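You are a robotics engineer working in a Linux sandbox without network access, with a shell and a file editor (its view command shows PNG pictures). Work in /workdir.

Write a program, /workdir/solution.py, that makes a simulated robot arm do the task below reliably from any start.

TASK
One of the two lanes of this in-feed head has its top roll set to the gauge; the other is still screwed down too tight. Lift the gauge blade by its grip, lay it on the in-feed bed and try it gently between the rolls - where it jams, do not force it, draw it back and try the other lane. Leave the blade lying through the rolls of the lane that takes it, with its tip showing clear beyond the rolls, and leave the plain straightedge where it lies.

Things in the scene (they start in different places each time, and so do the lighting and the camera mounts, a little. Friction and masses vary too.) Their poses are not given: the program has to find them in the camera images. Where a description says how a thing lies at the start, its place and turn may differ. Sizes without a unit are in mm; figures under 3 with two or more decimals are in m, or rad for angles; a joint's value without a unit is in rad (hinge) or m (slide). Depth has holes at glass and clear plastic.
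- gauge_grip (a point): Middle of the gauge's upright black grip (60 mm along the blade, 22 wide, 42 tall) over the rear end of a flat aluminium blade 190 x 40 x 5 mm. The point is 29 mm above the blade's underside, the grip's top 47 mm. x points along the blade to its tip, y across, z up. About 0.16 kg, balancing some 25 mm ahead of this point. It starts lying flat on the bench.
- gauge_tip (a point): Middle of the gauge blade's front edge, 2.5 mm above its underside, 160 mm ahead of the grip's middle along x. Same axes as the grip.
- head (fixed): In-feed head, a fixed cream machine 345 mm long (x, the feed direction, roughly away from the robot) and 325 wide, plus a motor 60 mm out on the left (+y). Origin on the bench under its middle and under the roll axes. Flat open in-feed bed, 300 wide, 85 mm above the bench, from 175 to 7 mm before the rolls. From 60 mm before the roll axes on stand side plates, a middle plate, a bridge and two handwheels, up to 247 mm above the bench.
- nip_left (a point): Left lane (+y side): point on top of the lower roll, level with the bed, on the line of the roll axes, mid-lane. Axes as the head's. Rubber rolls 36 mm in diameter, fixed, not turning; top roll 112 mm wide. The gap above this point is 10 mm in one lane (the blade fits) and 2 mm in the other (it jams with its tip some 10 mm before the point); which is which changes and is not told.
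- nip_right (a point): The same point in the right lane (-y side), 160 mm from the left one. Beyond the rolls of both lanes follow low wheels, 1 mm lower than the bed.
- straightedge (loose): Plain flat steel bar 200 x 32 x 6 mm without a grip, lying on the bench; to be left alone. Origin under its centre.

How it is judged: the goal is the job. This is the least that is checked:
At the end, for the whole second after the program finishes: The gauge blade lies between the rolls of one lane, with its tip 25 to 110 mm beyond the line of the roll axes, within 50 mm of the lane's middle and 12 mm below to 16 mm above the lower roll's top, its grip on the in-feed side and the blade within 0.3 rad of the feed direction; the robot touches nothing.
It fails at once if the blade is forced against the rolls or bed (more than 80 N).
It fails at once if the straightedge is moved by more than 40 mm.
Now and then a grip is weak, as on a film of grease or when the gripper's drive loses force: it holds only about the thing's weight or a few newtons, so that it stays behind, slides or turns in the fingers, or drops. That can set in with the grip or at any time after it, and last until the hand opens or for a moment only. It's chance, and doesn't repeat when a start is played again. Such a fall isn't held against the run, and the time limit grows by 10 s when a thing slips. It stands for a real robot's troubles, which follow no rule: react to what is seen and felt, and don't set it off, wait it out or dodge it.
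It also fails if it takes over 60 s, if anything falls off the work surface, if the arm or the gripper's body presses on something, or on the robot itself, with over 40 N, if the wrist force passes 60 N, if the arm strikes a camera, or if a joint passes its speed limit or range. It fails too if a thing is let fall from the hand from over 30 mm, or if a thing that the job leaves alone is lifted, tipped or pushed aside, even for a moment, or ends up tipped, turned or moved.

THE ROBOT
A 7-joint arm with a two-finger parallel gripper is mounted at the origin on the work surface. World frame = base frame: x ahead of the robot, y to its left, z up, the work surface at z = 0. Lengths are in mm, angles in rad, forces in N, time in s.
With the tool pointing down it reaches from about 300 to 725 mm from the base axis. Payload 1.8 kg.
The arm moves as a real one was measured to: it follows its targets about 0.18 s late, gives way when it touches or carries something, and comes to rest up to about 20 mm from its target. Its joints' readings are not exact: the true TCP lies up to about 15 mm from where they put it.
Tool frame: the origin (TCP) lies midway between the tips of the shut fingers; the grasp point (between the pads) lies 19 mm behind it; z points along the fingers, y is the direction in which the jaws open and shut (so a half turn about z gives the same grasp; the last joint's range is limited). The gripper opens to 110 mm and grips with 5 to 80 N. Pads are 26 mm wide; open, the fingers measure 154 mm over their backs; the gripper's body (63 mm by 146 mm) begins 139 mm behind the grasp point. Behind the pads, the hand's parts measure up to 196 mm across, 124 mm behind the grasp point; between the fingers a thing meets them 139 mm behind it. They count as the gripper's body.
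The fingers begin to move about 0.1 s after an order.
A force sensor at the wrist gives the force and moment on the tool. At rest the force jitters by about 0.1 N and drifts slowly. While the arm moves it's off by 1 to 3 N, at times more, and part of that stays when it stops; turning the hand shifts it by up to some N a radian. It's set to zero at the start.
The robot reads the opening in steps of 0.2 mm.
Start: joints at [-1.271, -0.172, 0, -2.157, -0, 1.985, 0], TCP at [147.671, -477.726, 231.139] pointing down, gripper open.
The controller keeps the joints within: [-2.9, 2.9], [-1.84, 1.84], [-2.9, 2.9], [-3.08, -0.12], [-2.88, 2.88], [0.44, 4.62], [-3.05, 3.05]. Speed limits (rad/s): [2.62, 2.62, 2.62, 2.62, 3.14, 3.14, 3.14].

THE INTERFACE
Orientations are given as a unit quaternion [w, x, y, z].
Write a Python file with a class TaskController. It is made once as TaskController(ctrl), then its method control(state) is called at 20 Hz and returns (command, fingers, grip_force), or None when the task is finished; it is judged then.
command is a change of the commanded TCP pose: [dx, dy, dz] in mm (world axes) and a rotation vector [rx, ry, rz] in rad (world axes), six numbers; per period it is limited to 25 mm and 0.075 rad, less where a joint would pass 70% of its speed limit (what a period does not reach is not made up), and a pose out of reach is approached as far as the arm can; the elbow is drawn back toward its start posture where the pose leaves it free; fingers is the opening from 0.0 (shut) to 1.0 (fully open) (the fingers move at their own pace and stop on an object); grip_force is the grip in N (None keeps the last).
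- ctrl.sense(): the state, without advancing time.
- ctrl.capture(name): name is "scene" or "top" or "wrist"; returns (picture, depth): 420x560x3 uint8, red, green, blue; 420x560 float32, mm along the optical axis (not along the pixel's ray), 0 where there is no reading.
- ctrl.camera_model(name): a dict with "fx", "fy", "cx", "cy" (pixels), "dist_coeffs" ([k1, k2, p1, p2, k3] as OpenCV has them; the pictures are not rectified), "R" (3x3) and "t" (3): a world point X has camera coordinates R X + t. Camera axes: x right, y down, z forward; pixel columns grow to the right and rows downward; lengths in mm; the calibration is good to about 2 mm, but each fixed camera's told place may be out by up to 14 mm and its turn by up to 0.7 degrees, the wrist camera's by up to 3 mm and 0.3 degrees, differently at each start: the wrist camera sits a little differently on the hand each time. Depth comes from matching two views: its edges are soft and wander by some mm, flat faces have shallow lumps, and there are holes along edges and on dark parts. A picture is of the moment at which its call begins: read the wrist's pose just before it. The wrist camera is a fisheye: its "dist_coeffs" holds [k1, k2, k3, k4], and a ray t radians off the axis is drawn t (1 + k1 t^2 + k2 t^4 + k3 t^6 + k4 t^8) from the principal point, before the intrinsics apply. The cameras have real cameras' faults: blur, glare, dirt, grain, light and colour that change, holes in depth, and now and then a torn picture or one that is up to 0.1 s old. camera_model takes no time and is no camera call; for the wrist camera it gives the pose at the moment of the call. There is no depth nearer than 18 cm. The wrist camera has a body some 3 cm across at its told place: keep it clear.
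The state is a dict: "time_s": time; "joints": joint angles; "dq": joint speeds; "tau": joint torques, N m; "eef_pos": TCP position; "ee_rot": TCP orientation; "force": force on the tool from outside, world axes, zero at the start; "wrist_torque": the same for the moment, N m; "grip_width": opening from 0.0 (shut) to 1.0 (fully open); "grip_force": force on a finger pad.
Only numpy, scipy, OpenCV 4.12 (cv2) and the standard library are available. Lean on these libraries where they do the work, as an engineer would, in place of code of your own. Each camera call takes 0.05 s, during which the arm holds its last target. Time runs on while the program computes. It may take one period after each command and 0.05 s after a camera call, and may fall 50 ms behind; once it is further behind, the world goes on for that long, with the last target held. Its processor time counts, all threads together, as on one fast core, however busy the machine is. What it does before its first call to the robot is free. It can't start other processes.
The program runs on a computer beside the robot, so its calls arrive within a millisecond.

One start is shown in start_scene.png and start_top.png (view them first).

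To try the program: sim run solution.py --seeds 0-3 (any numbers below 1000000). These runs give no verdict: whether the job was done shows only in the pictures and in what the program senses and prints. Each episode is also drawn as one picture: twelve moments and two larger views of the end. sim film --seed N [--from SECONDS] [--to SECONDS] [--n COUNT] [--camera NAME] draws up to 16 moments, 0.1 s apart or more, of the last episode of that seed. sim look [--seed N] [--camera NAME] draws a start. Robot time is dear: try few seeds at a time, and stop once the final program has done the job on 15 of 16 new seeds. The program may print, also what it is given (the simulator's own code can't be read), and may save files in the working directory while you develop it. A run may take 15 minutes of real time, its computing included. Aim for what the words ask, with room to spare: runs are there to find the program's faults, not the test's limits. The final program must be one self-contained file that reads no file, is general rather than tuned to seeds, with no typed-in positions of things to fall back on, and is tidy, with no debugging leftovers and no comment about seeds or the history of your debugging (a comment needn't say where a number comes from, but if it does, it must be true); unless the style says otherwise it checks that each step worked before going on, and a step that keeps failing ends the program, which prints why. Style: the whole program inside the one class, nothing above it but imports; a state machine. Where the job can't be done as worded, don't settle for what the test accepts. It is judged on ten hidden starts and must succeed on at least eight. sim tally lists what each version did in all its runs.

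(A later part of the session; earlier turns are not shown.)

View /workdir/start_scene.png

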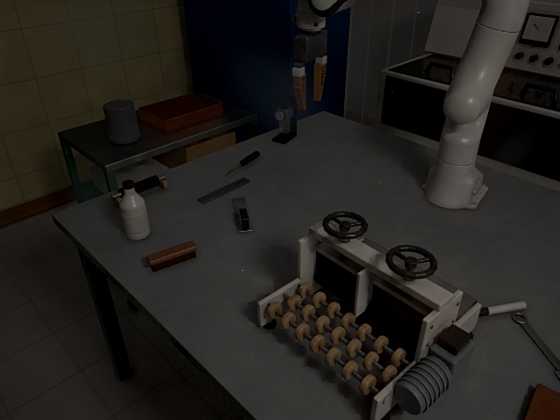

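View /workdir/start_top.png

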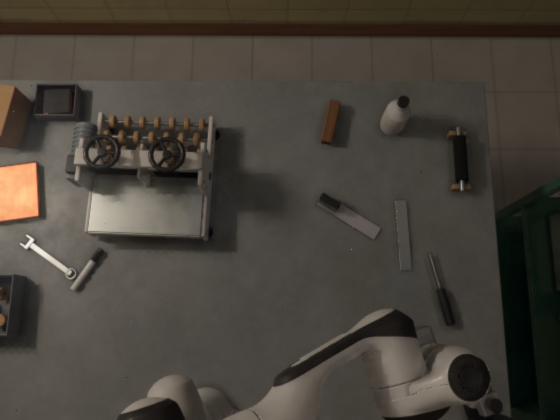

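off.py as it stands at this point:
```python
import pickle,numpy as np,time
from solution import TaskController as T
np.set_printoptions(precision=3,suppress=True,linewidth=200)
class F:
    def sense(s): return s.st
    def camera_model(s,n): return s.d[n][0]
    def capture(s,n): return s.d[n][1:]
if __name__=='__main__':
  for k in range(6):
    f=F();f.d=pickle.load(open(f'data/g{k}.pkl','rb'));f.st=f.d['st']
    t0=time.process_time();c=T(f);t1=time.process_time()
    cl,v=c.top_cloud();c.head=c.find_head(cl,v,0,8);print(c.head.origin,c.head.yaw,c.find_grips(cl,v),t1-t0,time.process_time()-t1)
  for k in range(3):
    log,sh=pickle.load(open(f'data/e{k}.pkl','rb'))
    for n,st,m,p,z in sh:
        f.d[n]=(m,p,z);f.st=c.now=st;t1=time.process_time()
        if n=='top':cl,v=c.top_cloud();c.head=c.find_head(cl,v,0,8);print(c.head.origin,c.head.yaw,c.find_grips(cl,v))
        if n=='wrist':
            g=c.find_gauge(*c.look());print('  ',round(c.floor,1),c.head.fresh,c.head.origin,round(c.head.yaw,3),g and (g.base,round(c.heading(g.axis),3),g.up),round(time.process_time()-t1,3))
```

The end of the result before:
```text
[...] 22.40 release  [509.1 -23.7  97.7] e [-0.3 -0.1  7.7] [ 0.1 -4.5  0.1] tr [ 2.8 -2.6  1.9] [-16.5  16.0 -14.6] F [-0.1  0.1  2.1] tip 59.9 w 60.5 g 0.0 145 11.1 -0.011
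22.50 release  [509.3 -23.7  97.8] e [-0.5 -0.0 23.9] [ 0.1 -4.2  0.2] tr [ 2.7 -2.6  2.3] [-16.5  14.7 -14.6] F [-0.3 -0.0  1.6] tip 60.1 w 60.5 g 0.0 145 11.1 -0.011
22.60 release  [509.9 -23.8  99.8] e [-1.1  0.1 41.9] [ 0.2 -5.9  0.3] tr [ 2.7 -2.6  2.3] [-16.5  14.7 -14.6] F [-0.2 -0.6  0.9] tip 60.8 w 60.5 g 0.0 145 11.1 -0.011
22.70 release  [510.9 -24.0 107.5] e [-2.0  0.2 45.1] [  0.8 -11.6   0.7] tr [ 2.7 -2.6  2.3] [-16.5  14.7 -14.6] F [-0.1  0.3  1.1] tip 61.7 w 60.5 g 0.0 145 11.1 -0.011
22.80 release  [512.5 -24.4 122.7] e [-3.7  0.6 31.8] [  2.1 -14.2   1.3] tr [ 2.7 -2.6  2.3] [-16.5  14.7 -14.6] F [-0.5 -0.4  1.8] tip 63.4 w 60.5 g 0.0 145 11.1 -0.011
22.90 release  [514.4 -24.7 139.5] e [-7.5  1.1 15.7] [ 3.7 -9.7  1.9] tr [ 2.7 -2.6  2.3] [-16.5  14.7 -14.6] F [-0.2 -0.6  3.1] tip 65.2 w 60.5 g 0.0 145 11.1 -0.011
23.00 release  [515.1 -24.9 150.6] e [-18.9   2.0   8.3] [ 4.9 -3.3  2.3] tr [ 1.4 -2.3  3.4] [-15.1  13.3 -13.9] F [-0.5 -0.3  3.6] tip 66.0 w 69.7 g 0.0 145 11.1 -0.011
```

```bash
cd /workdir; sim run dev.py --seeds 3-8 | cut -c1-175
```

```text
seed 3: ran (31.62 s, 0.07 s of it while the program computed)
  peaks (forces smoothed over 0.04 s; joint_speed as a share of its limit): {'wrist_N': 10.85, 'joint_speed': 0.33}
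  printed:
      0.0 > survey    [ 147.3 -476.5  230.1] e [0. 0. 0.] [0. 0. 0.] F [0. 0. 0.] q7 0.00  
      1.6 > inspect   [ 438.4 -296.8  189.9] e [27.8  1.8 -1.4] [ 1.7  0.2 46.4] F [ 1.9 -0.1 -0.5] q7 0.00  
      2.6 > grasp     [ 459.6 -301.9  189.4] e [-2.5  0.8  0.4] [ 4.4  6.6 -1.2] F [ 0.1  0.2 -0.5] q7 0.00  
      7.0 > lift      [ 471.6 -306.    18.9] e [-1.7  1.5  0.7] [ 3.6  3.6 -2.2] F [-0.2 -0.2 -0. ] q7 -0.12 hold 143.7 12.2 0.003 
      8.0 > carry     [ 476.4 -309.    36.3] e [-4.8  3.1  5.5] [ 0.2 -1.4  4.7] F [-0.3 -0.3 -1.6] q7 -0.12 hold 143.2 12.2 0.004 
     11.2 > align     [360.4  -7.5 132.3] e [-8.5 11.1 -2.2] [-11.2  -5.4  16.7] F [-0.9  2.3 -1.7] q7 -0.28 hold 143.5 12.1 0.004 
     13.4 > lay       [403.1  15.5 110.3] e [ 1.  -0.6 -0.2] [1.  1.2 0.5] F [-0.2 -0.4 -1.5] q7 -0.16 hold 143.4 12.3 0.003 
     14.4 > feed      [407.9  15.4 103. ] e [-4.  -0.3 -6.8] [-0.3  1.9  0.2] F [-0.5 -0.1  2.8] q7 -0.14 hold 143.6 12.2 0.001 bedgap -0.1
     16.7 s feed: the right lane jams with the tip at -9 mm
     16.7 > withdraw  [426.1  18.7 103.2] e [13.1  2.4 -0.2] [  2.6 -16.6   0. ] F [-9.5 -1.4  5.8] q7 -0.11 hold 143.6 12.2 0.001 bedgap 0.1
     18.6 > carry     [372.1   8.5 119.6] e [-19.8  -2.2   5.9] [ 1.3 -0.3 17.1] F [ 0.2  0.6 -0.1] q7 -0.11 hold 143.7 12.2 0.004 
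     19.6 > align     [332.  149.6 127.4] e [-3.7 21.   2.4] [ 12.5  20.1 -36.2] F [-0.2  1.4  0.1] q7 0.17 hold 143.4 12.2 0.003 
     22.6 > lay       [380.2 176.2 110.3] e [ 1.4 -0.5 -0.2] [ 0.5 -2.6 -2.5] F [0.1 0.1 0. ] q7 0.25 hold 142.7 12.2 0.003 
     23.4 > feed      [383.1 176.7 103. ] e [-1.7 -0.8 -4.4] [ 0.1 -0.8  0.5] F [-3.1 -1.3 13.5] q7 0.26 hold 144.7 12.1 0.002 bedgap 0.1
     27.2 > release   [469.7 192.5 103.6] e [-4.5 -0.9 -0.6] [-0.6  0.6 -1.2] F [-0.6  0.   3.1] q7 0.24 hold 144.7 12.1 0.002 bedgap 0.7
     28.9 > inspect   [390.  175.6 192.9] e [-38.7  -4.5   8.5] [ 20.3 -21.6 -32.4] F [-1.2 -1.1  1.7] q7 0.24 hold 144.7 12.1 0.002 
     30.2 s inspect: the blade lies through the left lane, its tip 57 mm beyond the rolls
     30.2 > done      [361.1 173.4 195.8] e [-0.2  0.2  0.6] [-1.7  0.9  3.6] F [-0.1 -0.2  1.5] q7 0.29 hold 144.7 12.1 0.002 
    tag 22395
seed 4: ran (27.36 s, 0.06 s of it while the program computed)
  peaks (forces smoothed over 0.04 s; joint_speed as a share of its limit): {'wrist_N': 4.98, 'joint_speed': 0.4}
  printed:
      0.0 > survey    [ 147.3 -476.5  230.1] e [0. 0. 0.] [0. 0. 0.] F [0. 0. 0.] q7 -0.00  
      2.0 > inspect   [ 560.4 -220.2  188.4] e [26.2  4.6 -0.2] [ 1.1 17.9 29.7] F [1.9 0.6 0.9] q7 0.04  
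      4.1 > inspect   [ 582.9 -203.7  115.2] e [ 0.8  4.5 -9.2] [   5.3  -34.  -114.1] F [ 0.2  0.2 -1.4] q7 1.18  
      5.4 > grasp     [ 583.7 -199.7  109.6] e [-0.2  0.1 -0.3] [0.6 3.2 7.6] F [-0.1  0.2 -0.1] q7 1.25  
      9.8 > lift      [ 587.  -250.9   17.4] e [-0.4 -0.6 -0.3] [-1.4  3.3 -5.2] F [ 0.2 -0.2 -0.3] q7 1.15 hold 143.9 13.4 -0.001 
     10.8 > carry     [ 585.7 -249.9   41.3] e [ 1.  -1.  -1.6] [1.  4.2 1.2] F [-0.1  0.4 -1.7] q7 1.16 hold 142.6 13.4 -0.002 
     14.7 > align     [464.8  -3.7 129.6] e [ 5.7 14.4 -1.8] [  8.9 -21.4 124.7] F [ 0.3  1.2 -1.6] q7 0.23 hold 142.6 13.4 -0.001 
     18.0 > lay       [533.  -12.2 108. ] e [-1.4 -0.2  0.4] [-0.9 -2.2 -9.7] F [ 0.3  0.1 -1.9] q7 0.13 hold 141.7 13.3 -0.001 
     19.1 > feed      [533.3 -12.4 101.5] e [-1.1  0.2 -7.7] [ 0.3 -6.2  0.8] F [-1.9 -0.2  7.8] q7 0.15 hold 143.4 13.4 -0.007 bedgap -0.0
     22.9 > release   [620.  -25.5 102.3] e [-5.1  0.8 -0.8] [ 3.3  0.2 -0.8] F [-0.2  0.1  3.5] q7 0.13 hold 143.4 13.4 -0.007 bedgap 0.8
     24.7 > inspect   [542.9 -17.8 190. ] e [-42.9   9.3   8.7] [  5.6 -14.3 -11.5] F [-0.6  1.3  1.9] q7 0.12 hold 143.4 13.4 -0.007 
     25.9 s inspect: the blade lies through the right lane, its tip 58 mm beyond the rolls
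     25.9 > done      [510.3  -9.4 193.7] e [ 0.1 -0.5  0. ] [-1.5  2.9  0.5] F [-0.1 -0.3  2.1] q7 0.14 hold 143.4 13.4 -0.007 
    tag 19140
seed 5: ran (36.45 s)
  peaks (forces smoothed over 0.04 s; joint_speed as a share of its limit): {'wrist_N': 11.42, 'joint_speed': 0.42}
  printed:
      0.0 > survey    [ 147.3 -476.5  230.1] e [0. 0. 0.] [0. 0. 0.] F [0. 0. 0.] q7 -0.00  
      1.4 > inspect   [ 444.4 -488.6  187.9] e [ 25.1 -11.7  -0.1] [ 6.3 20.  18.4] F [ 2.3 -1.1 -0.1] q7 0.03  
      4.3 > inspect   [ 440.3 -540.4  112.7] e [ 6.4 -7.2 -3.6] [ -9.6 -29.8 138.3] F [-0.7 -0.7  0.4] q7 -2.00  
      5.6 > grasp     [ 449.2 -549.2  108.5] e [-2.3  2.7  1.9] [-1.2  2.3 -2.9] F [ 0.4 -0.6 -0.4] q7 -2.14  
     10.1 > lift      [ 459.5 -494.6   18.4] e [-1.7  1.7  0.5] [ 4.3  4.4 -1.3] F [-0.2  0.   0.3] q7 -2.08 hold 144.8 13.0 -0.007 
     11.1 > carry     [ 463.5 -498.7   37.4] e [-4.   4.1  3.7] [0.5 0.4 0.2] F [ 0.1 -0.1 -1.1] q7 -2.09 hold 144.4 12.8 -0.005 
     15.6 > align     [428.1 114.8 136.1] e [ 9.3 16.2 -6.9] [  9.8  12.7 -72.7] F [-1.   2.4 -1.8] q7 0.21 hold 144.3 12.8 -0.005 
     18.8 > lay       [495.5 116.5 108.7] e [-1.4 -0.4  0.1] [ 0.1 -0.5 -0.9] F [-0.3 -0.1 -1.7] q7 0.33 hold 144.5 12.9 -0.007 
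     19.8 > feed      [495.7 116.2 101.9] e [-0.5  0.2 -7.5] [ 1.6 -8.  -3.7] F [-1.1 -0.2  6.1] q7 0.33 hold 144.8 12.9 -0.013 bedgap 0.2
     22.0 s feed: the right lane jams with the tip at -11 mm
     22.0 > withdraw  [515.  114.6 102.4] e [14.4 -1.3 -0.4] [  3.7 -17.8   1.8] F [-10.4   0.5   5.2] q7 0.33 hold 144.8 12.9 -0.013 bedgap 0.6
     23.8 > carry     [475.2 117.7 117.1] e [-26.7   1.9   7.5] [  7.    0.9 -24.6] F [-0.6  0.  -0.4] q7 0.33 hold 138.7 13.0 0.006 
     24.9 > align     [462.4 268.  130.6] e [ 2.8 18.  -3. ] [-9.2 15.1 -7.6] F [-0.   0.8  0.3] q7 0.63 hold 144.7 12.9 0.006 
     27.8 > lay       [511.9 276.5 109.3] e [-2.2  0.8 -0. ] [ 4.7  3.7 -3.7] F [-0.2  0.1  0.5] q7 0.62 hold 144.5 12.8 0.007 
     28.6 > feed      [512.3 277.5 102.5] e [-2.4  0.2 -5.8] [2.  1.9 0.4] F [-0.7 -0.3  3.1] q7 0.62 hold 144.9 12.7 0.004 bedgap 0.3
     32.7 > release   [599.9 270.4 103.3] e [-4.6  0.1 -0.8] [ 0.3 -0.2  0.8] F [-0.3 -0.3  3.6] q7 0.53 hold 144.9 12.7 0.004 bedgap 1.1
     34.5 > inspect   [522.5 286.9 190.6] e [-42.1  -6.6   9.5] [ -4.1  -6.5 -32.5] F [-1.3  0.9  1. ] q7 0.56 hold 144.9 12.7 0.004 
     35.1 s inspect: the blade lies through the left lane, its tip 61 mm beyond the rolls
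     35.1 > done      [491.8 278.  190.5] e [-0.7  1.   3.8] [  4.4 -20.   -8.2] F [-0.2  0.3  0.6] q7 0.61 hold 144.9 12.7 0.004 
    tag 19522
seed 6: ran (32.3 s)
  peaks (forces smoothed over 0.04 s; joint_speed as a share of its limit): {'wrist_N': 11.11, 'joint_speed': 0.39}
  printed:
      0.0 > survey    [ 147.3 -476.5  230.1] e [0. 0. 0.] [0. 0. 0.] F [0. 0. 0.] q7 -0.00  
      1.6 > inspect   [ 389.  -220.4  193. ] e [19.5 14.6 -4.3] [ 13.7 -11.3  66. ] F [-0.1  0.9  0.8] q7 -0.04  
      3.8 > inspect   [ 397.7 -190.6  119.2] e [ -7.6   4.6 -11.8] [ -13.2   -2.4 -127.4] F [-0.2  0.8 -0.5] q7 0.66  
      4.2 > grasp     [ 396.8 -188.   113.6] e [-5.6  0.6 -2. ] [-14.8  -1.8 -29.3] F [0.2 0.1 0.1] q7 0.73  
      8.3 > lift      [ 410.7 -236.6   19.6] e [-0.7  0.8 -0.2] [3.8 3.7 1.3] F [-0.2  0.1  0.3] q7 0.76 hold 141.2 13.1 0.007 
      9.3 > carry     [ 407.6 -236.7   43.8] e [ 3.   0.1 -1.8] [8.5 1.7 2.3] F [ 0.2  0.1 -1.3] q7 0.76 hold 140.0 13.1 0.007 
     12.2 > align     [419.7  34.4 132.5] e [-6.3 17.2 -1.8] [  1.2   0.2 110.9] F [-0.4  1.5 -0.8] q7 -0.05 hold 139.0 13.2 0.007 
     14.6 > lay       [468.9  49.6 111.7] e [ 1.1 -0.2 -0.1] [ 1.1 -0.7 -0.7] F [-0.6 -0.  -1.2] q7 -0.06 hold 139.9 13.1 0.008 
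     15.5 > feed      [472.9  49.9 104.9] e [-3.1 -0.4 -6.5] [-0.3  1.5  0. ] F [-0.4 -0.1  3.1] q7 -0.06 hold 141.2 13.1 0.007 bedgap 0.1
     17.8 s feed: the right lane jams with the tip at -10 mm
     17.8 > withdraw  [490.5  53.3 105.1] e [14.6  2.6 -0.2] [  3.3 -18.4   0.3] F [-9.5 -1.6  5.4] q7 -0.04 hold 141.2 13.1 0.007 bedgap 0.3
     19.6 > carry     [439.6  41.2 120.6] e [-22.9  -1.2   6.7] [ 4.2 -2.9 12.4] F [-0.3  0.5  0.7] q7 -0.04 hold 141.7 13.1 0.018 
     20.7 > align     [394.4 184.  132.6] e [-3.7 19.9  1.1] [ 10.2  19.1 -27.5] F [-0.8  1.1  0.6] q7 0.23 hold 140.5 13.2 0.017 
     23.6 > lay       [443.3 209.5 112.3] e [ 0.7 -0.9 -0.3] [ 1.1  1.4 -4. ] F [ 0.2 -0.  -0. ] q7 0.28 hold 140.3 13.2 0.018 
     24.4 > feed      [445.6 209.7 105. ] e [-1.4 -0.7 -4.3] [-0.5 -0.7 -1.7] F [-1.6 -0.5  6.1] q7 0.28 hold 141.5 13.2 0.016 bedgap 0.1
     28.4 > release   [532.1 225.2 105.7] e [-4.9 -0.9 -0.6] [ 2.6  1.2 -1. ] F [-0.4  0.2  3.6] q7 0.25 hold 141.5 13.2 0.016 bedgap 0.8
     30.1 > inspect   [453.1 208.6 193.1] e [-41.9  -5.9   8.9] [ 14.5 -10.1 -28.4] F [-1.9  0.1  1.2] q7 0.24 hold 141.5 13.2 0.016 
     30.9 s inspect: the blade lies through the left lane, its tip 59 mm beyond the rolls
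     30.9 > done      [423.6 201.7 193.1] e [-2.   3.3  3.5] [  5.7 -14.   -0.7] F [-0.  -0.2  1. ] q7 0.28 hold 141.5 13.2 0.016 
    tag 21109
seed 7: ran (27.15 s)
  peaks (forces smoothed over 0.04 s; joint_speed as a share of its limit): {'wrist_N': 3.68, 'joint_speed': 0.51}
  printed:
      0.0 > survey    [ 147.3 -476.5  230.1] e [0. 0. 0.] [0. 0. 0.] F [0. 0. 0.] q7 -0.00  
      1.4 > inspect   [ 463.7 -476.6  188. ] e [ 25.8 -10.9  -0.1] [ 5.8 19.6 19.3] F [3.2 0.  0.2] q7 0.03  
      5.0 > inspect   [ 477.1 -519.9  112.2] e [ 7.8 -6.2 -2.8] [ -7.9 -34.  134.3] F [-0.4 -0.4 -0. ] q7 -2.70  
      6.2 > grasp     [ 486.9 -527.9  108.1] e [-2.2  2.5  2.2] [-1.6  2.7 -2.9] F [-0.6  0.   0.1] q7 -2.82  
     10.0 > lift      [ 459.8 -484.1   18.9] e [-1.8  1.3  0.1] [4.8 5.  7.7] F [0.1 0.2 0.2] q7 -2.82 hold 145.0 12.8 -0.008 
     11.0 > carry     [ 464.1 -488.2   37. ] e [-4.3  4.1  4.7] [-0.3  0.6 -0.7] F [ 0.6  0.4 -1.8] q7 -2.84 hold 144.1 12.8 -0.008 
     15.2 > align     [431.5 -21.3 132.4] e [-1.8  8.8 -3.3] [ -10.4   -6.7 -110.8] F [ 1.2  1.9 -1.8] q7 -0.15 hold 144.0 12.7 -0.007 
     17.9 > lay       [480.2 -24.8 109.1] e [-1.3 -0.4  0.3] [-1.3 -1.8 -0.1] F [ 0.2  0.4 -2.1] q7 0.05 hold 144.1 12.7 -0.007 
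     18.9 > feed      [480.6 -25.4 102.5] e [-0.8  0.2 -7.4] [-0.2 -7.5  0.8] F [-0.1  0.   5.7] q7 0.06 hold 144.7 12.8 -0.015 bedgap 0.0
     22.8 > release   [568.8 -32.8 103.2] e [-5.2  0.4 -0.6] [-0.5  0.1  1.1] F [ 0.2 -0.4  3.8] q7 0.07 hold 144.7 12.8 -0.015 bedgap 0.7
     24.6 > inspect   [490.3 -28.8 191.3] e [-40.4   6.3   8.6] [ 12.5 -21.5  -1.7] F [-1.4 -0.2  2.6] q7 0.07 hold 144.7 12.8 -0.015 
     25.8 s inspect: the blade lies through the right lane, its tip 58 mm beyond the rolls
     25.8 > done      [460.1 -23.2 194.5] e [0.  0.2 0.4] [-0.3  2.4  6. ] F [0.1 0.1 2.2] q7 0.07 hold 144.7 12.8 -0.015 
    tag 23451
seed 8: ran (39.15 s)
  peaks (forces smoothed over 0.04 s; joint_speed as a share of its limit): {'wrist_N': 11.46, 'joint_speed': 0.51}
  printed:
      0.0 > survey    [ 147.3 -476.5  230.1] e [0. 0. 0.] [0. 0. 0.] F [0. 0. 0.] q7 0.00  
      1.1 > inspect   [ 244.7 -646.7  187.9] e [ 14.5 -31.2  -1.7] [14.8 12.6  5. ] F [ 1.  -0.8 -0.3] q7 0.00  
      3.8 > inspect   [ 578.9 -403.1  190.1] e [20.4  7.6 -0.5] [ 6.8 -6.9 27.1] F [2.4 1.1 0. ] q7 0.08  
      7.5 > inspect   [ 582.7 -408.9  117.4] e [-0.2 -5.6 -5.8] [-31.6 -10.9 111.3] F [0.6 0.7 0.2] q7 -2.58  
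      8.8 > grasp     [ 581.6 -416.   114. ] e [ 0.8  1.7 -0.9] [ 7.9 -1.9 -0.4] F [ 0.6  1.  -0.1] q7 -2.66  
     11.4 > lift      [ 585.2 -392.3   20.6] e [-0.5 -0.3 -0.3] [0.  1.3 2.6] F [-0.1  0.4  1.5] q7 -2.68 hold 141.8 13.5 -0.003 
     12.4 > carry     [ 586.4 -393.1   39.9] e [-1.8  1.3  3.4] [ 5.9  8.7 -0.3] F [ 0.1 -0.3 -0.9] q7 -2.69 hold 140.6 13.5 -0.002 
     17.3 > align     [361.6 -87.8 135. ] e [-5.5  9.2 -3.8] [ -13.5   -4.3 -110.6] F [ 0.1  0.1 -1.5] q7 -0.43 hold 140.7 13.5 -0.003 
     20.5 > lay       [405.7 -82.3 110.3] e [-1.3 -0.2  0.5] [-1.5 -1.6 -0.1] F [-0.1 -0.9 -1.4] q7 -0.15 hold 140.7 13.4 -0.002 
     21.6 > feed      [406.5 -83.  103.6] e [-1.3  0.2 -7.7] [-1.6 -4.9  0.7] F [-0.7  0.2  5. ] q7 -0.13 hold 141.4 13.4 -0.009 bedgap -0.1
     23.8 s feed: the right lane jams with the tip at -9 mm
     23.8 > withdraw  [426.4 -84.5 103.8] e [13.2 -0.9 -0.2] [ -1.5 -14.4   0.2] F [-9.8  1.   5.9] q7 -0.09 hold 141.4 13.4 -0.009 bedgap 0.1
     25.6 > carry     [375.2 -80.2 120.2] e [-22.7   1.6   5.8] [ 1.4 -1.8 11.8] F [-0.   0.1  0.4] q7 -0.09 hold 141.1 13.4 0.004 
     26.7 > align     [370.5  66.7 128.2] e [-1.2 20.   2.2] [ 19.9  14.7 -25.7] F [0.1 2.4 0.5] q7 0.20 hold 140.7 13.3 0.004 
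     29.8 > lay       [420.6  80.4 110.9] e [ 1.  -0.8 -0.2] [ 0.7 -0.6 -0.3] F [ 0.2 -0.3 -0. ] q7 0.28 hold 140.9 13.4 0.004 
     30.8 > feed      [424.3  80.4 103.7] e [-2.8 -0.5 -6.4] [-0.7  1.8  0.2] F [-0.5  0.1  3.1] q7 0.28 hold 140.9 13.4 0.001 bedgap 0.0
     34.8 > release   [512.2  73.5 104.2] e [-4.7  0.2 -0.5] [-0.2 -0.3 -0.3] F [-0.7  0.4  3.6] q7 0.25 hold 140.9 13.4 0.001 bedgap 0.5
     36.5 > inspect   [429.3  77.2 192.3] e [-40.2   5.9   8.3] [ 15.6 -23.8 -33. ] F [-1.1 -0.3  2.1] q7 0.26 hold 140.9 13.4 0.001 
     37.8 s inspect: the blade lies through the left lane, its tip 58 mm beyond the rolls
     37.8 > done      [399.3  82.5 195.2] e [-0.1  0.5  0.5] [-1.8  1.4  3.7] F [-0.3 -0.1  1.8] q7 0.30 hold 140.9 13.4 0.001 
    tag 20228
seed 3 drawn, picture: /workdir/pics/film_18_3.png
seed 4 drawn, picture: /workdir/pics/film_18_4.png
seed 5 drawn, picture: /workdir/pics/film_18_5.png
seed 6 drawn, picture: /workdir/pics/film_18_6.png
seed 7 drawn, picture: /workdir/pics/film_18_7.png
seed 8 drawn, picture: /workdir/pics/film_18_8.png
6 run
```

```bash
cd /workdir; cat > t1.py <<'E'
import pickle,numpy as np,cv2,glob
from scipy import ndimage
from off import F,T
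ims=[]
for fn in sorted(glob.glob('data/r*.pkl')):
    log,sh=pickle.load(open(fn,'rb'))
    f=F();f.d={s[0]:s[2:5] for s in sh[::-1]};f.st=sh[0][1];c=T(f)
    cloud,valid=c.top_cloud();c.head=c.find_head(cloud,valid,0,8)
    standing = valid & (cloud[..., 2] > 18) & ~c.over_head(cloud, 20)
    labels, _ = ndimage.label(ndimage.binary_closing(standing, iterations=2))
    print(fn)
    for label, box in enumerate(ndimage.find_objects(labels), 1):
        p = cloud[box][(labels[box] == label) & standing[box]]
        if len(p)<25: continue
        ce,size,_=cv2.minAreaRect(p[:,:2].astype('f4'))
        if 230<np.hypot(*ce)<800 and len(p)<600: print('  ',len(p),np.round(ce),np.round(sorted(size)),np.percentile(p[:,2],90).round(), np.round(np.sqrt(12*np.linalg.eigvalsh(np.cov(p[:,:2].T)))))
E
python3 t1.py
cat > inj.py <<'E'

PLAN=os.environ.get('X') or PLANS
def inject(s,r):
    # development only: loosen the hand once, at a moment picked per start
    if not hasattr(s,'inj'):
        s.inj=dict(PLANS[int(s.tag)%len(PLANS)] if s.tag not in BY else BY[s.tag]); s.t0=None; print('plan',s.inj)
    j=s.inj; t=s.now['time_s']
    if s.t0 is None and s.state==j['state'] and s.visits[s.state]==j.get('n',1): s.t0=t
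    if s.t0 is not None and not j.get('over') and t>s.t0+j['at']:
        if t>s.t0+j['at']+j['dur'] or s.fingers>0.3: j['over']=True
        else: return r[0],j.get('w',23)/110,5
    return r
E
cat > plans.py <<'E'
BY={'22395':dict(state='carry',at=1.8,dur=0.6),'19140':dict(state='lift',at=0.0,dur=9,w=22.4),'19522':dict(state='feed',at=0.5,dur=2.5),'21109':dict(state='carry',n=2,at=0.2,dur=0.6)}
PLANS=list(BY.values())
E
cat solution.py tail.py plans.py inj.py > dev.py; sim run dev.py --seeds 3-6 | cut -c1-175
```

```text
data/r15137.pkl
   274 [ 445. -262.] [37. 69.] 47.0 [32. 63.]
   33 [402. 322.] [17. 28.] 22.0 [14. 26.]
   190 [ 220. -601.] [37. 81.] 37.0 [27. 69.]
   536 [  11. -703.] [ 82. 130.] 159.0 [58. 75.]
data/r19140.pkl
   255 [ 577. -221.] [35. 66.] 47.0 [33. 62.]
   216 [ 233. -632.] [21. 90.] 25.0 [18. 89.]
   29 [ 171. -627.] [ 7. 52.] 42.0 [ 6. 53.]
   421 [  44. -713.] [ 81. 123.] 160.0 [60. 90.]
data/r19522.pkl
   175 [ 459. -500.] [29. 61.] 43.0 [24. 58.]
   137 [ 207. -656.] [32. 60.] 30.0 [20. 58.]
data/r20228.pkl
   70 [ 607. -413.] [29. 32.] 37.0 [24. 33.]
   37 [ 581. -380.] [11. 30.] 36.0 [10. 28.]
   38 [411. 291.] [11. 36.] 20.0 [10. 33.]
   115 [ 254. -668.] [21. 54.] 24.0 [18. 54.]
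data/r21109.pkl
   249 [548. 520.] [48. 55.] 26.0 [35. 54.]
   27 [452. 320.] [12. 37.] 39.0 [14. 35.]
   265 [ 403. -213.] [35. 65.] 47.0 [31. 60.]
   339 [279. 503.] [ 19. 161.] 45.0 [  8. 155.]
data/r21172.pkl
   276 [ 563. -230.] [42. 63.] 45.0 [38. 57.]
data/r22395.pkl
   205 [ 457. -301.] [27. 67.] 44.0 [25. 62.]
   210 [ 241. -668.] [23. 90.] 24.0 [18. 87.]
data/r23240.pkl
   241 [ 610. -354.] [31. 65.] 45.0 [30. 62.]
   47 [350. 373.] [11. 33.] 22.0 [10. 34.]
   97 [ 223. -713.] [15. 65.] 22.0 [12. 64.]
data/r23451.pkl
   272 [ 479. -487.] [35. 74.] 41.0 [30. 70.]
seed 3: ran (42.55 s)
  peaks (forces smoothed over 0.04 s; joint_speed as a share of its limit): {'wrist_N': 11.94, 'joint_speed': 0.33}
  printed:
      0.0 > survey    [ 147.3 -476.5  230.1] e [0. 0. 0.] [0. 0. 0.] F [0. 0. 0.] q7 0.00  
    plan {'state': 'carry', 'at': 1.8, 'dur': 0.6}
      1.6 > inspect   [ 438.4 -296.8  189.9] e [27.8  1.8 -1.4] [ 1.7  0.2 46.4] F [ 1.9 -0.1 -0.5] q7 0.00  
      2.6 > grasp     [ 459.6 -301.9  189.4] e [-2.5  0.8  0.4] [ 4.4  6.6 -1.2] F [ 0.1  0.2 -0.5] q7 0.00  
      7.0 > lift      [ 471.6 -306.    18.9] e [-1.7  1.5  0.7] [ 3.6  3.6 -2.2] F [-0.2 -0.2 -0. ] q7 -0.12 hold 143.7 12.2 0.003 
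      8.0 > carry     [ 476.4 -309.    36.3] e [-4.8  3.1  5.5] [ 0.2 -1.4  4.7] F [-0.3 -0.3 -1.6] q7 -0.12 hold 143.2 12.2 0.004 
     10.7 s carry: the gauge has slipped out of the fingers
     10.7 > release   [ 388.5 -151.3  135.8] e [-18.4  58.5  -5.8] [-14.9 -18.4 118.7] F [-1.6 -0.3 -1.3] q7 -0.27 hold 141.7 12.2 0.003 bedgap 38.8
     12.2 > inspect   [ 395.4 -150.8  191.1] e [-7.7 -0.3  6.4] [-0.   7.3 -8.8] F [-0.2 -0.4 -0. ] q7 -0.36 hold 141.7 12.2 0.003 
     13.6 > inspect   [ 365.6 -246.3  130.3] e [  3.8 -20.4 -27.1] [  2.7   1.5 -99.4] F [-0.6 -2.8 -3. ] q7 -0.15 hold 141.7 12.2 0.003 
     14.4 > grasp     [ 368.3 -257.5  115.5] e [ 3.8 -1.4 -3.6] [1.1 3.2 3. ] F [-0.1 -0.5 -0.1] q7 -0.10 hold 141.7 12.2 0.003 
     18.4 > lift      [ 416.4 -285.1   17.5] e [-0.1  1.2  1.5] [ 2.2 -2.   3.3] F [ 0.2  0.2 -0.3] q7 -0.10 hold 143.9 11.2 -0.001 
     19.4 > carry     [ 416.9 -285.5   41.2] e [-1.   0.8 -1.1] [ 5.3  8.2 -0.3] F [-0.1 -0.1 -1.4] q7 -0.11 hold 143.3 11.3 -0.001 
     22.0 > align     [359.5  -6.6 130.2] e [-7.8 10.  -2.4] [-9.9 -6.5 35.5] F [-0.1  2.5 -2.5] q7 -0.25 hold 142.0 11.2 0.000 
     24.2 > lay       [404.2  16.2 109.1] e [ 0.9 -0.8 -0.2] [1.8 0.7 2.7] F [ 0.2  0.  -1.8] q7 -0.14 hold 142.0 11.1 0.000 
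     25.0 > feed      [407.   15.9 102. ] e [-1.6 -0.3 -4.7] [-0.6 -3.6 -0.6] F [-2.2  0.4  9. ] q7 -0.14 hold 143.9 11.2 -0.003 bedgap 0.0
     27.3 s feed: the right lane jams with the tip at -8 mm
     27.3 > withdraw  [426.6  18.8 102.3] e [13.7  2.5 -0.2] [  2.9 -15.7  -0.1] F [-11.1  -1.6   5.8] q7 -0.10 hold 143.9 11.2 -0.003 bedgap 0.3
     29.1 > carry     [375.5   9.1 119.7] e [-23.3  -2.4   4.7] [ 0.4 -0.7 17.9] F [-0.9  0.   0.2] q7 -0.10 hold 143.5 11.2 0.005 
     30.2 > align     [335.8 150.4 127. ] e [-7.  20.7  2.1] [ 12.4  18.9 -36.5] F [-1.   0.8  0.2] q7 0.18 hold 142.8 11.2 0.005 
     33.2 > lay       [380.8 176.8 109.1] e [ 1.3 -0.7  0. ] [ 0.7 -2.7 -1.3] F [-0.1  0.2  0.1] q7 0.26 hold 142.4 11.2 0.006 
     34.2 > feed      [384.9 177.6 102.1] e [-3.  -1.4 -6.4] [-0.6  1.3 -0.1] F [-0.4 -0.5  3.3] q7 0.27 hold 143.5 11.1 0.004 bedgap 0.2
     38.1 > release   [469.7 192.7 102.7] e [-4.8 -1.  -0.5] [-0.1 -0.7 -0.6] F [-0.3 -0.   3.7] q7 0.24 hold 143.5 11.1 0.004 bedgap 0.7
     39.9 > inspect   [391.4 176.  191.8] e [-39.9  -4.7   9.6] [ 19.9 -19.8 -31.8] F [-1.9 -0.   2.1] q7 0.24 hold 143.5 11.1 0.004 
     41.2 s inspect: the blade lies through the left lane, its tip 58 mm beyond the rolls
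     41.2 > done      [361.  173.6 196.2] e [0.  0.1 0.1] [-2.2  1.7  3.1] F [ 0.1 -0.3  1.9] q7 0.29 hold 143.5 11.1 0.004 
    tag 22395
seed 4: ran (35.95 s, 0.05 s of it while the program computed)
  peaks (forces smoothed over 0.04 s; joint_speed as a share of its limit): {'wrist_N': 19.78, 'joint_speed': 0.4}
  printed:
      0.0 > survey    [ 147.3 -476.5  230.1] e [0. 0. 0.] [0. 0. 0.] F [0. 0. 0.] q7 -0.00  
    plan {'state': 'lift', 'at': 0.0, 'dur': 9, 'w': 22.4}
      2.0 > inspect   [ 560.4 -220.2  188.4] e [26.2  4.6 -0.2] [ 1.1 17.9 29.7] F [1.9 0.6 0.9] q7 0.04  
      4.1 > inspect   [ 582.9 -203.7  115.2] e [ 0.8  4.5 -9.2] [   5.3  -34.  -114.1] F [ 0.2  0.2 -1.4] q7 1.18  
      5.4 > grasp     [ 583.7 -199.7  109.6] e [-0.2  0.1 -0.3] [0.6 3.2 7.6] F [-0.1  0.2 -0.1] q7 1.25  
      9.8 > lift      [ 587.  -250.9   17.4] e [-0.4 -0.6 -0.3] [-1.4  3.3 -5.2] F [ 0.2 -0.2 -0.3] q7 1.15 hold 143.9 13.4 -0.001 
     10.8 s lift: the gauge shifted in the fingers
     10.8 > set_down  [ 586.5 -250.1   43.5] e [ 0.1 -0.7 -4.2] [2.2 7.1 0.7] F [ 0.4  0.2 -0.1] q7 1.16 hold 143.7 39.6 0.001 
     13.3 > release   [ 587.7 -251.3    8.9] e [ -0.7   0.4 -20.8] [0.7 3.6 0.9] F [-0.1 -1.   5. ] q7 1.16 hold 143.7 39.6 0.001 bedgap -115.7
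     15.1 > inspect   [ 589.  -254.8  163.1] e [-1.6  3.5 43.6] [ -0.4 -14.4   8.3] F [  4.1  -2.1 -11.8] q7 1.16 hold 143.7 39.6 0.001 
     16.6 > grasp     [ 590.  -254.2  188.8] e [-2.3  2.8  6. ] [7.4 3.7 4.2] F [  4.4  -3.2 -13.6] q7 1.15 hold 143.7 39.6 0.001 
     19.9 > lift      [ 578.9 -254.4   17.2] e [ 0.4 -0.6  0.5] [-1.5  2.3  0. ] F [-0.3  0.1  0.1] q7 1.12 hold 141.1 13.4 0.001 
     20.9 > carry     [ 580.8 -255.4   36.6] e [-2.4  1.2  3.4] [1.7 9.3 0.7] F [-0.1 -0.4 -1.5] q7 1.12 hold 139.9 13.4 0.001 
     24.6 > align     [468.6  -9.6 131. ] e [ 4.4 15.7 -2.6] [  9.  -21.9  91.2] F [ 0.1  1.2 -2.1] q7 0.21 hold 138.9 13.2 0.002 
     27.1 > lay       [536.3 -14.4 107.8] e [-1.4 -0.1  0.4] [ -1.5  -1.6 -12.9] F [ 0.2 -0.1 -1.6] q7 0.11 hold 138.9 13.3 0.002 
     28.1 > feed      [536.  -14.7 101.4] e [-0.2  0.2 -7.6] [ 0.7 -8.6  1.9] F [-2.4  0.2 10.6] q7 0.13 hold 141.6 13.2 -0.005 bedgap 0.2
     32.0 > release   [622.5 -26.1 102.2] e [-5.   0.7 -0.8] [ 2.5  0.1 -0.6] F [-0.3 -0.1  3.8] q7 0.11 hold 141.6 13.2 -0.005 bedgap 1.0
     33.8 > inspect   [544.2 -18.4 189.9] e [-43.9   7.3   8.8] [  7.1 -12.7 -12.3] F [-0.7  1.1  3. ] q7 0.10 hold 141.6 13.2 -0.005 
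     34.5 s inspect: the blade lies through the right lane, its tip 58 mm beyond the rolls
     34.5 > done      [511.9 -13.8 189. ] e [-0.5  1.7  4.2] [ -1.2 -13.6 -11.4] F [ 0.1 -0.4  1.5] q7 0.10 hold 141.6 13.2 -0.005 
    tag 19140
seed 5: ran (45.2 s)
  peaks (forces smoothed over 0.04 s; joint_speed as a share of its limit): {'wrist_N': 10.36, 'joint_speed': 0.42}
  printed:
      0.0 > survey    [ 147.3 -476.5  230.1] e [0. 0. 0.] [0. 0. 0.] F [0. 0. 0.] q7 -0.00  
    plan {'state': 'feed', 'at': 0.5, 'dur': 2.5}
      1.4 > inspect   [ 444.4 -488.6  187.9] e [ 25.1 -11.7  -0.1] [ 6.3 20.  18.4] F [ 2.3 -1.1 -0.1] q7 0.03  
      4.3 > inspect   [ 440.3 -540.4  112.7] e [ 6.4 -7.2 -3.6] [ -9.6 -29.8 138.3] F [-0.7 -0.7  0.4] q7 -2.00  
      5.6 > grasp     [ 449.2 -549.2  108.5] e [-2.3  2.7  1.9] [-1.2  2.3 -2.9] F [ 0.4 -0.6 -0.4] q7 -2.14  
     10.1 > lift      [ 459.5 -494.6   18.4] e [-1.7  1.7  0.5] [ 4.3  4.4 -1.3] F [-0.2  0.   0.3] q7 -2.08 hold 144.8 13.0 -0.007 
     11.1 > carry     [ 463.5 -498.7   37.4] e [-4.   4.1  3.7] [0.5 0.4 0.2] F [ 0.1 -0.1 -1.1] q7 -2.09 hold 144.4 12.8 -0.005 
     15.6 > align     [428.1 114.8 136.1] e [ 9.3 16.2 -6.9] [  9.8  12.7 -72.7] F [-1.   2.4 -1.8] q7 0.21 hold 144.3 12.8 -0.005 
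     18.8 > lay       [495.5 116.5 108.7] e [-1.4 -0.4  0.1] [ 0.1 -0.5 -0.9] F [-0.3 -0.1 -1.7] q7 0.33 hold 144.5 12.9 -0.007 
     19.8 > feed      [495.7 116.2 101.9] e [-0.5  0.2 -7.5] [ 1.6 -8.  -3.7] F [-1.1 -0.2  6.1] q7 0.33 hold 144.8 12.9 -0.013 bedgap 0.2
     22.9 s feed: the gauge has slipped out of the fingers
     22.9 > release   [550.5 111.4 102.6] e [11.  -0.5 -0.7] [-0.   0.9 -0.2] F [-0.4  0.7  1.3] q7 0.31 hold 144.8 12.9 -0.013 bedgap 0.8
     24.7 > inspect   [502.7 114.6 185.9] e [-35.3   2.9  14.1] [ 13.3 -17.4 -25.3] F [-1.   0.6  1.4] q7 0.31 hold 144.8 12.9 -0.013 
     25.6 > grasp     [476.  115.4 191.4] e [0.2 2.2 2.9] [ 2.2 -8.1  3.1] F [0.2 0.2 1.4] q7 0.34 hold 144.8 12.9 -0.013 
     29.6 > feed      [503.5 115.6 102.8] e [-0.8  0.2 -0.4] [-0.3  5.4 -0.2] F [-0.1  0.  -0. ] q7 0.35 hold 143.2 13.4 0.000 bedgap 0.5
     31.5 s feed: the right lane jams with the tip at -10 mm
     31.5 > withdraw  [518.  114.1 103.2] e [15.  -1.2 -0.4] [  5.9 -17.8   7.5] F [-9.2  0.5  3.4] q7 0.35 hold 143.2 13.4 0.000 bedgap 0.9
     33.4 > carry     [466.2 118.8 116.2] e [-22.5   1.6   8.9] [  4.4  -5.6 -29.4] F [-1.1  0.1 -1.1] q7 0.34 hold 143.3 13.5 0.013 
     34.4 > align     [454.3 269.6 131.7] e [ 6.4 17.4 -2.3] [ -6.8  17.4 -20. ] F [-0.4  2.  -1. ] q7 0.63 hold 141.3 13.5 0.012 
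     36.8 > lay       [512.4 277.7 109.8] e [0.5 0.  0.4] [ 4.  -1.1  7.7] F [-0.2 -0.5 -1.3] q7 0.63 hold 141.4 13.6 0.011 
     37.5 > feed      [515.2 277.3 103.3] e [-2.7  0.3 -4.8] [ 3.8  2.4 -4.8] F [-2.6 -1.9 13.4] q7 0.62 hold 143.3 13.4 0.012 bedgap 0.4
     41.5 > release   [601.2 270.8 104. ] e [-5.   0.1 -0.7] [0.1 0.7 0.8] F [0.  0.2 3.2] q7 0.53 hold 143.3 13.4 0.012 bedgap 1.1
     43.2 > inspect   [521.3 287.6 190.9] e [-41.3  -6.7   9.1] [ -4.3  -8.7 -32.1] F [-0.9  1.5  1.5] q7 0.56 hold 143.3 13.4 0.012 
     43.9 s inspect: the blade lies through the left lane, its tip 58 mm beyond the rolls
     43.9 > done      [490.9 278.9 190.4] e [0.1 0.7 3.9] [  3.7 -21.2  -7.8] F [0.6 0.6 1.2] q7 0.61 hold 143.3 13.4 0.012 
    tag 19522
seed 6: ran (47.1 s, 0.05 s of it while the program computed)
  peaks (forces smoothed over 0.04 s; joint_speed as a share of its limit): {'wrist_N': 11.11, 'joint_speed': 0.4}
  printed:
      0.0 > survey    [ 147.3 -476.5  230.1] e [0. 0. 0.] [0. 0. 0.] F [0. 0. 0.] q7 -0.00  
    plan {'state': 'carry', 'n': 2, 'at': 0.2, 'dur': 0.6}
      1.6 > inspect   [ 389.  -220.4  193. ] e [19.5 14.6 -4.3] [ 13.7 -11.3  66. ] F [-0.1  0.9  0.8] q7 -0.04  
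      3.8 > inspect   [ 397.7 -190.6  119.2] e [ -7.6   4.6 -11.8] [ -13.2   -2.4 -127.4] F [-0.2  0.8 -0.5] q7 0.66  
      4.2 > grasp     [ 396.8 -188.   113.6] e [-5.6  0.6 -2. ] [-14.8  -1.8 -29.3] F [0.2 0.1 0.1] q7 0.73  
      8.3 > lift      [ 410.7 -236.6   19.6] e [-0.7  0.8 -0.2] [3.8 3.7 1.3] F [-0.2  0.1  0.3] q7 0.76 hold 141.2 13.1 0.007 
      9.3 > carry     [ 407.6 -236.7   43.8] e [ 3.   0.1 -1.8] [8.5 1.7 2.3] F [ 0.2  0.1 -1.3] q7 0.76 hold 140.0 13.1 0.007 
     12.2 > align     [419.7  34.4 132.5] e [-6.3 17.2 -1.8] [  1.2   0.2 110.9] F [-0.4  1.5 -0.8] q7 -0.05 hold 139.0 13.2 0.007 
     14.6 > lay       [468.9  49.6 111.7] e [ 1.1 -0.2 -0.1] [ 1.1 -0.7 -0.7] F [-0.6 -0.  -1.2] q7 -0.06 hold 139.9 13.1 0.008 
     15.5 > feed      [472.9  49.9 104.9] e [-3.1 -0.4 -6.5] [-0.3  1.5  0. ] F [-0.4 -0.1  3.1] q7 -0.06 hold 141.2 13.1 0.007 bedgap 0.1
     17.8 s feed: the right lane jams with the tip at -10 mm
     17.8 > withdraw  [490.5  53.3 105.1] e [14.6  2.6 -0.2] [  3.3 -18.4   0.3] F [-9.5 -1.6  5.4] q7 -0.04 hold 141.2 13.1 0.007 bedgap 0.3
     19.6 > carry     [439.6  41.2 120.6] e [-22.9  -1.2   6.7] [ 4.2 -2.9 12.4] F [-0.3  0.5  0.7] q7 -0.04 hold 141.7 13.1 0.018 
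     20.6 s carry: the gauge has slipped out of the fingers
     20.6 > release   [408.4 138.5 159.3] e [-13.6  50.3   9.9] [ 12.5  10.3 -26.5] F [ 0.4 -2.   1.9] q7 0.13 hold 120.8 48.1 -0.506 bedgap 19.5
     22.1 > inspect   [409.  140.9 212.8] e [-0.9 -2.4  6.6] [-5.  -6.3  4.3] F [ 0.1 -0.3  1.3] q7 0.15 hold 120.8 48.1 -0.506 
     24.8 > inspect   [376.9  71.3 119.7] e [  1.8   2.8 -10.1] [ 14.  -27.4 113.5] F [-0.6 -1.3  0.8] q7 -1.83 hold 120.8 48.1 -0.506 
     25.6 > grasp     [380.   72.  111.9] e [-0.4  2.9 -0.4] [10.2  2.1 -8. ] F [ 0.4 -0.5  0.9] q7 -1.92 hold 120.8 48.1 -0.506 
     30.2 > lift      [346.3 117.9  19.3] e [-1.  -0.6 -0.2] [-2.7  5.9 -1.1] F [ 0.3 -0.1 -0.4] q7 -1.84 hold 146.2 13.5 -0.007 
     31.2 > carry     [345.2 117.7  42.9] e [ 1.3  0.2 -1.1] [-2.8  6.8  1.2] F [ 0.  -0.  -1.2] q7 -1.84 hold 144.3 13.5 -0.007 
     34.6 > align     [385.  190.9 135.8] e [ 8.6  9.4 -6.1] [   8.8   -2.8 -129.9] F [ 0.   1.1 -1.2] q7 0.17 hold 144.9 13.7 -0.009 
     38.1 > lay       [442.2 209.8 111. ] e [-3.  -1.7  1.3] [-1.   0.7 -0.1] F [-0.   0.1 -1.5] q7 0.28 hold 145.0 13.5 -0.007 
     39.1 > feed      [438.2 207.1 105.2] e [ 1.4  1.1 -7. ] [ 3.4 -3.9  0.6] F [-1.3  0.1  5.4] q7 0.28 hold 145.0 13.6 -0.013 bedgap -0.1
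     43.1 > release   [528.3 224.5 106. ] e [-5.  -0.9 -0.7] [ 0.9  0.6 -0.1] F [-0.2 -0.2  3.6] q7 0.25 hold 145.0 13.6 -0.013 bedgap 0.6
     44.9 > inspect   [451.9 210.6 193.5] e [-40.6  -7.5   8.5] [ 12.9 -16.7 -32.7] F [-0.1 -0.5  1.9] q7 0.25 hold 145.0 13.6 -0.013 
     45.7 s inspect: the blade lies through the left lane, its tip 59 mm beyond the rolls
     45.7 > done      [423.7 202.  193.1] e [-2.4  3.7  3.7] [ 8.6 -9.  -0.1] F [0.  0.4 1.4] q7 0.29 hold 145.0 13.6 -0.013 
    tag 21109
seed 3 drawn, picture: /workdir/pics/film_22_3.png
seed 4 drawn, picture: /workdir/pics/film_22_4.png
seed 5 drawn, picture: /workdir/pics/film_22_5.png
seed 6 drawn, picture: /workdir/pics/film_22_6.png
4 run
```

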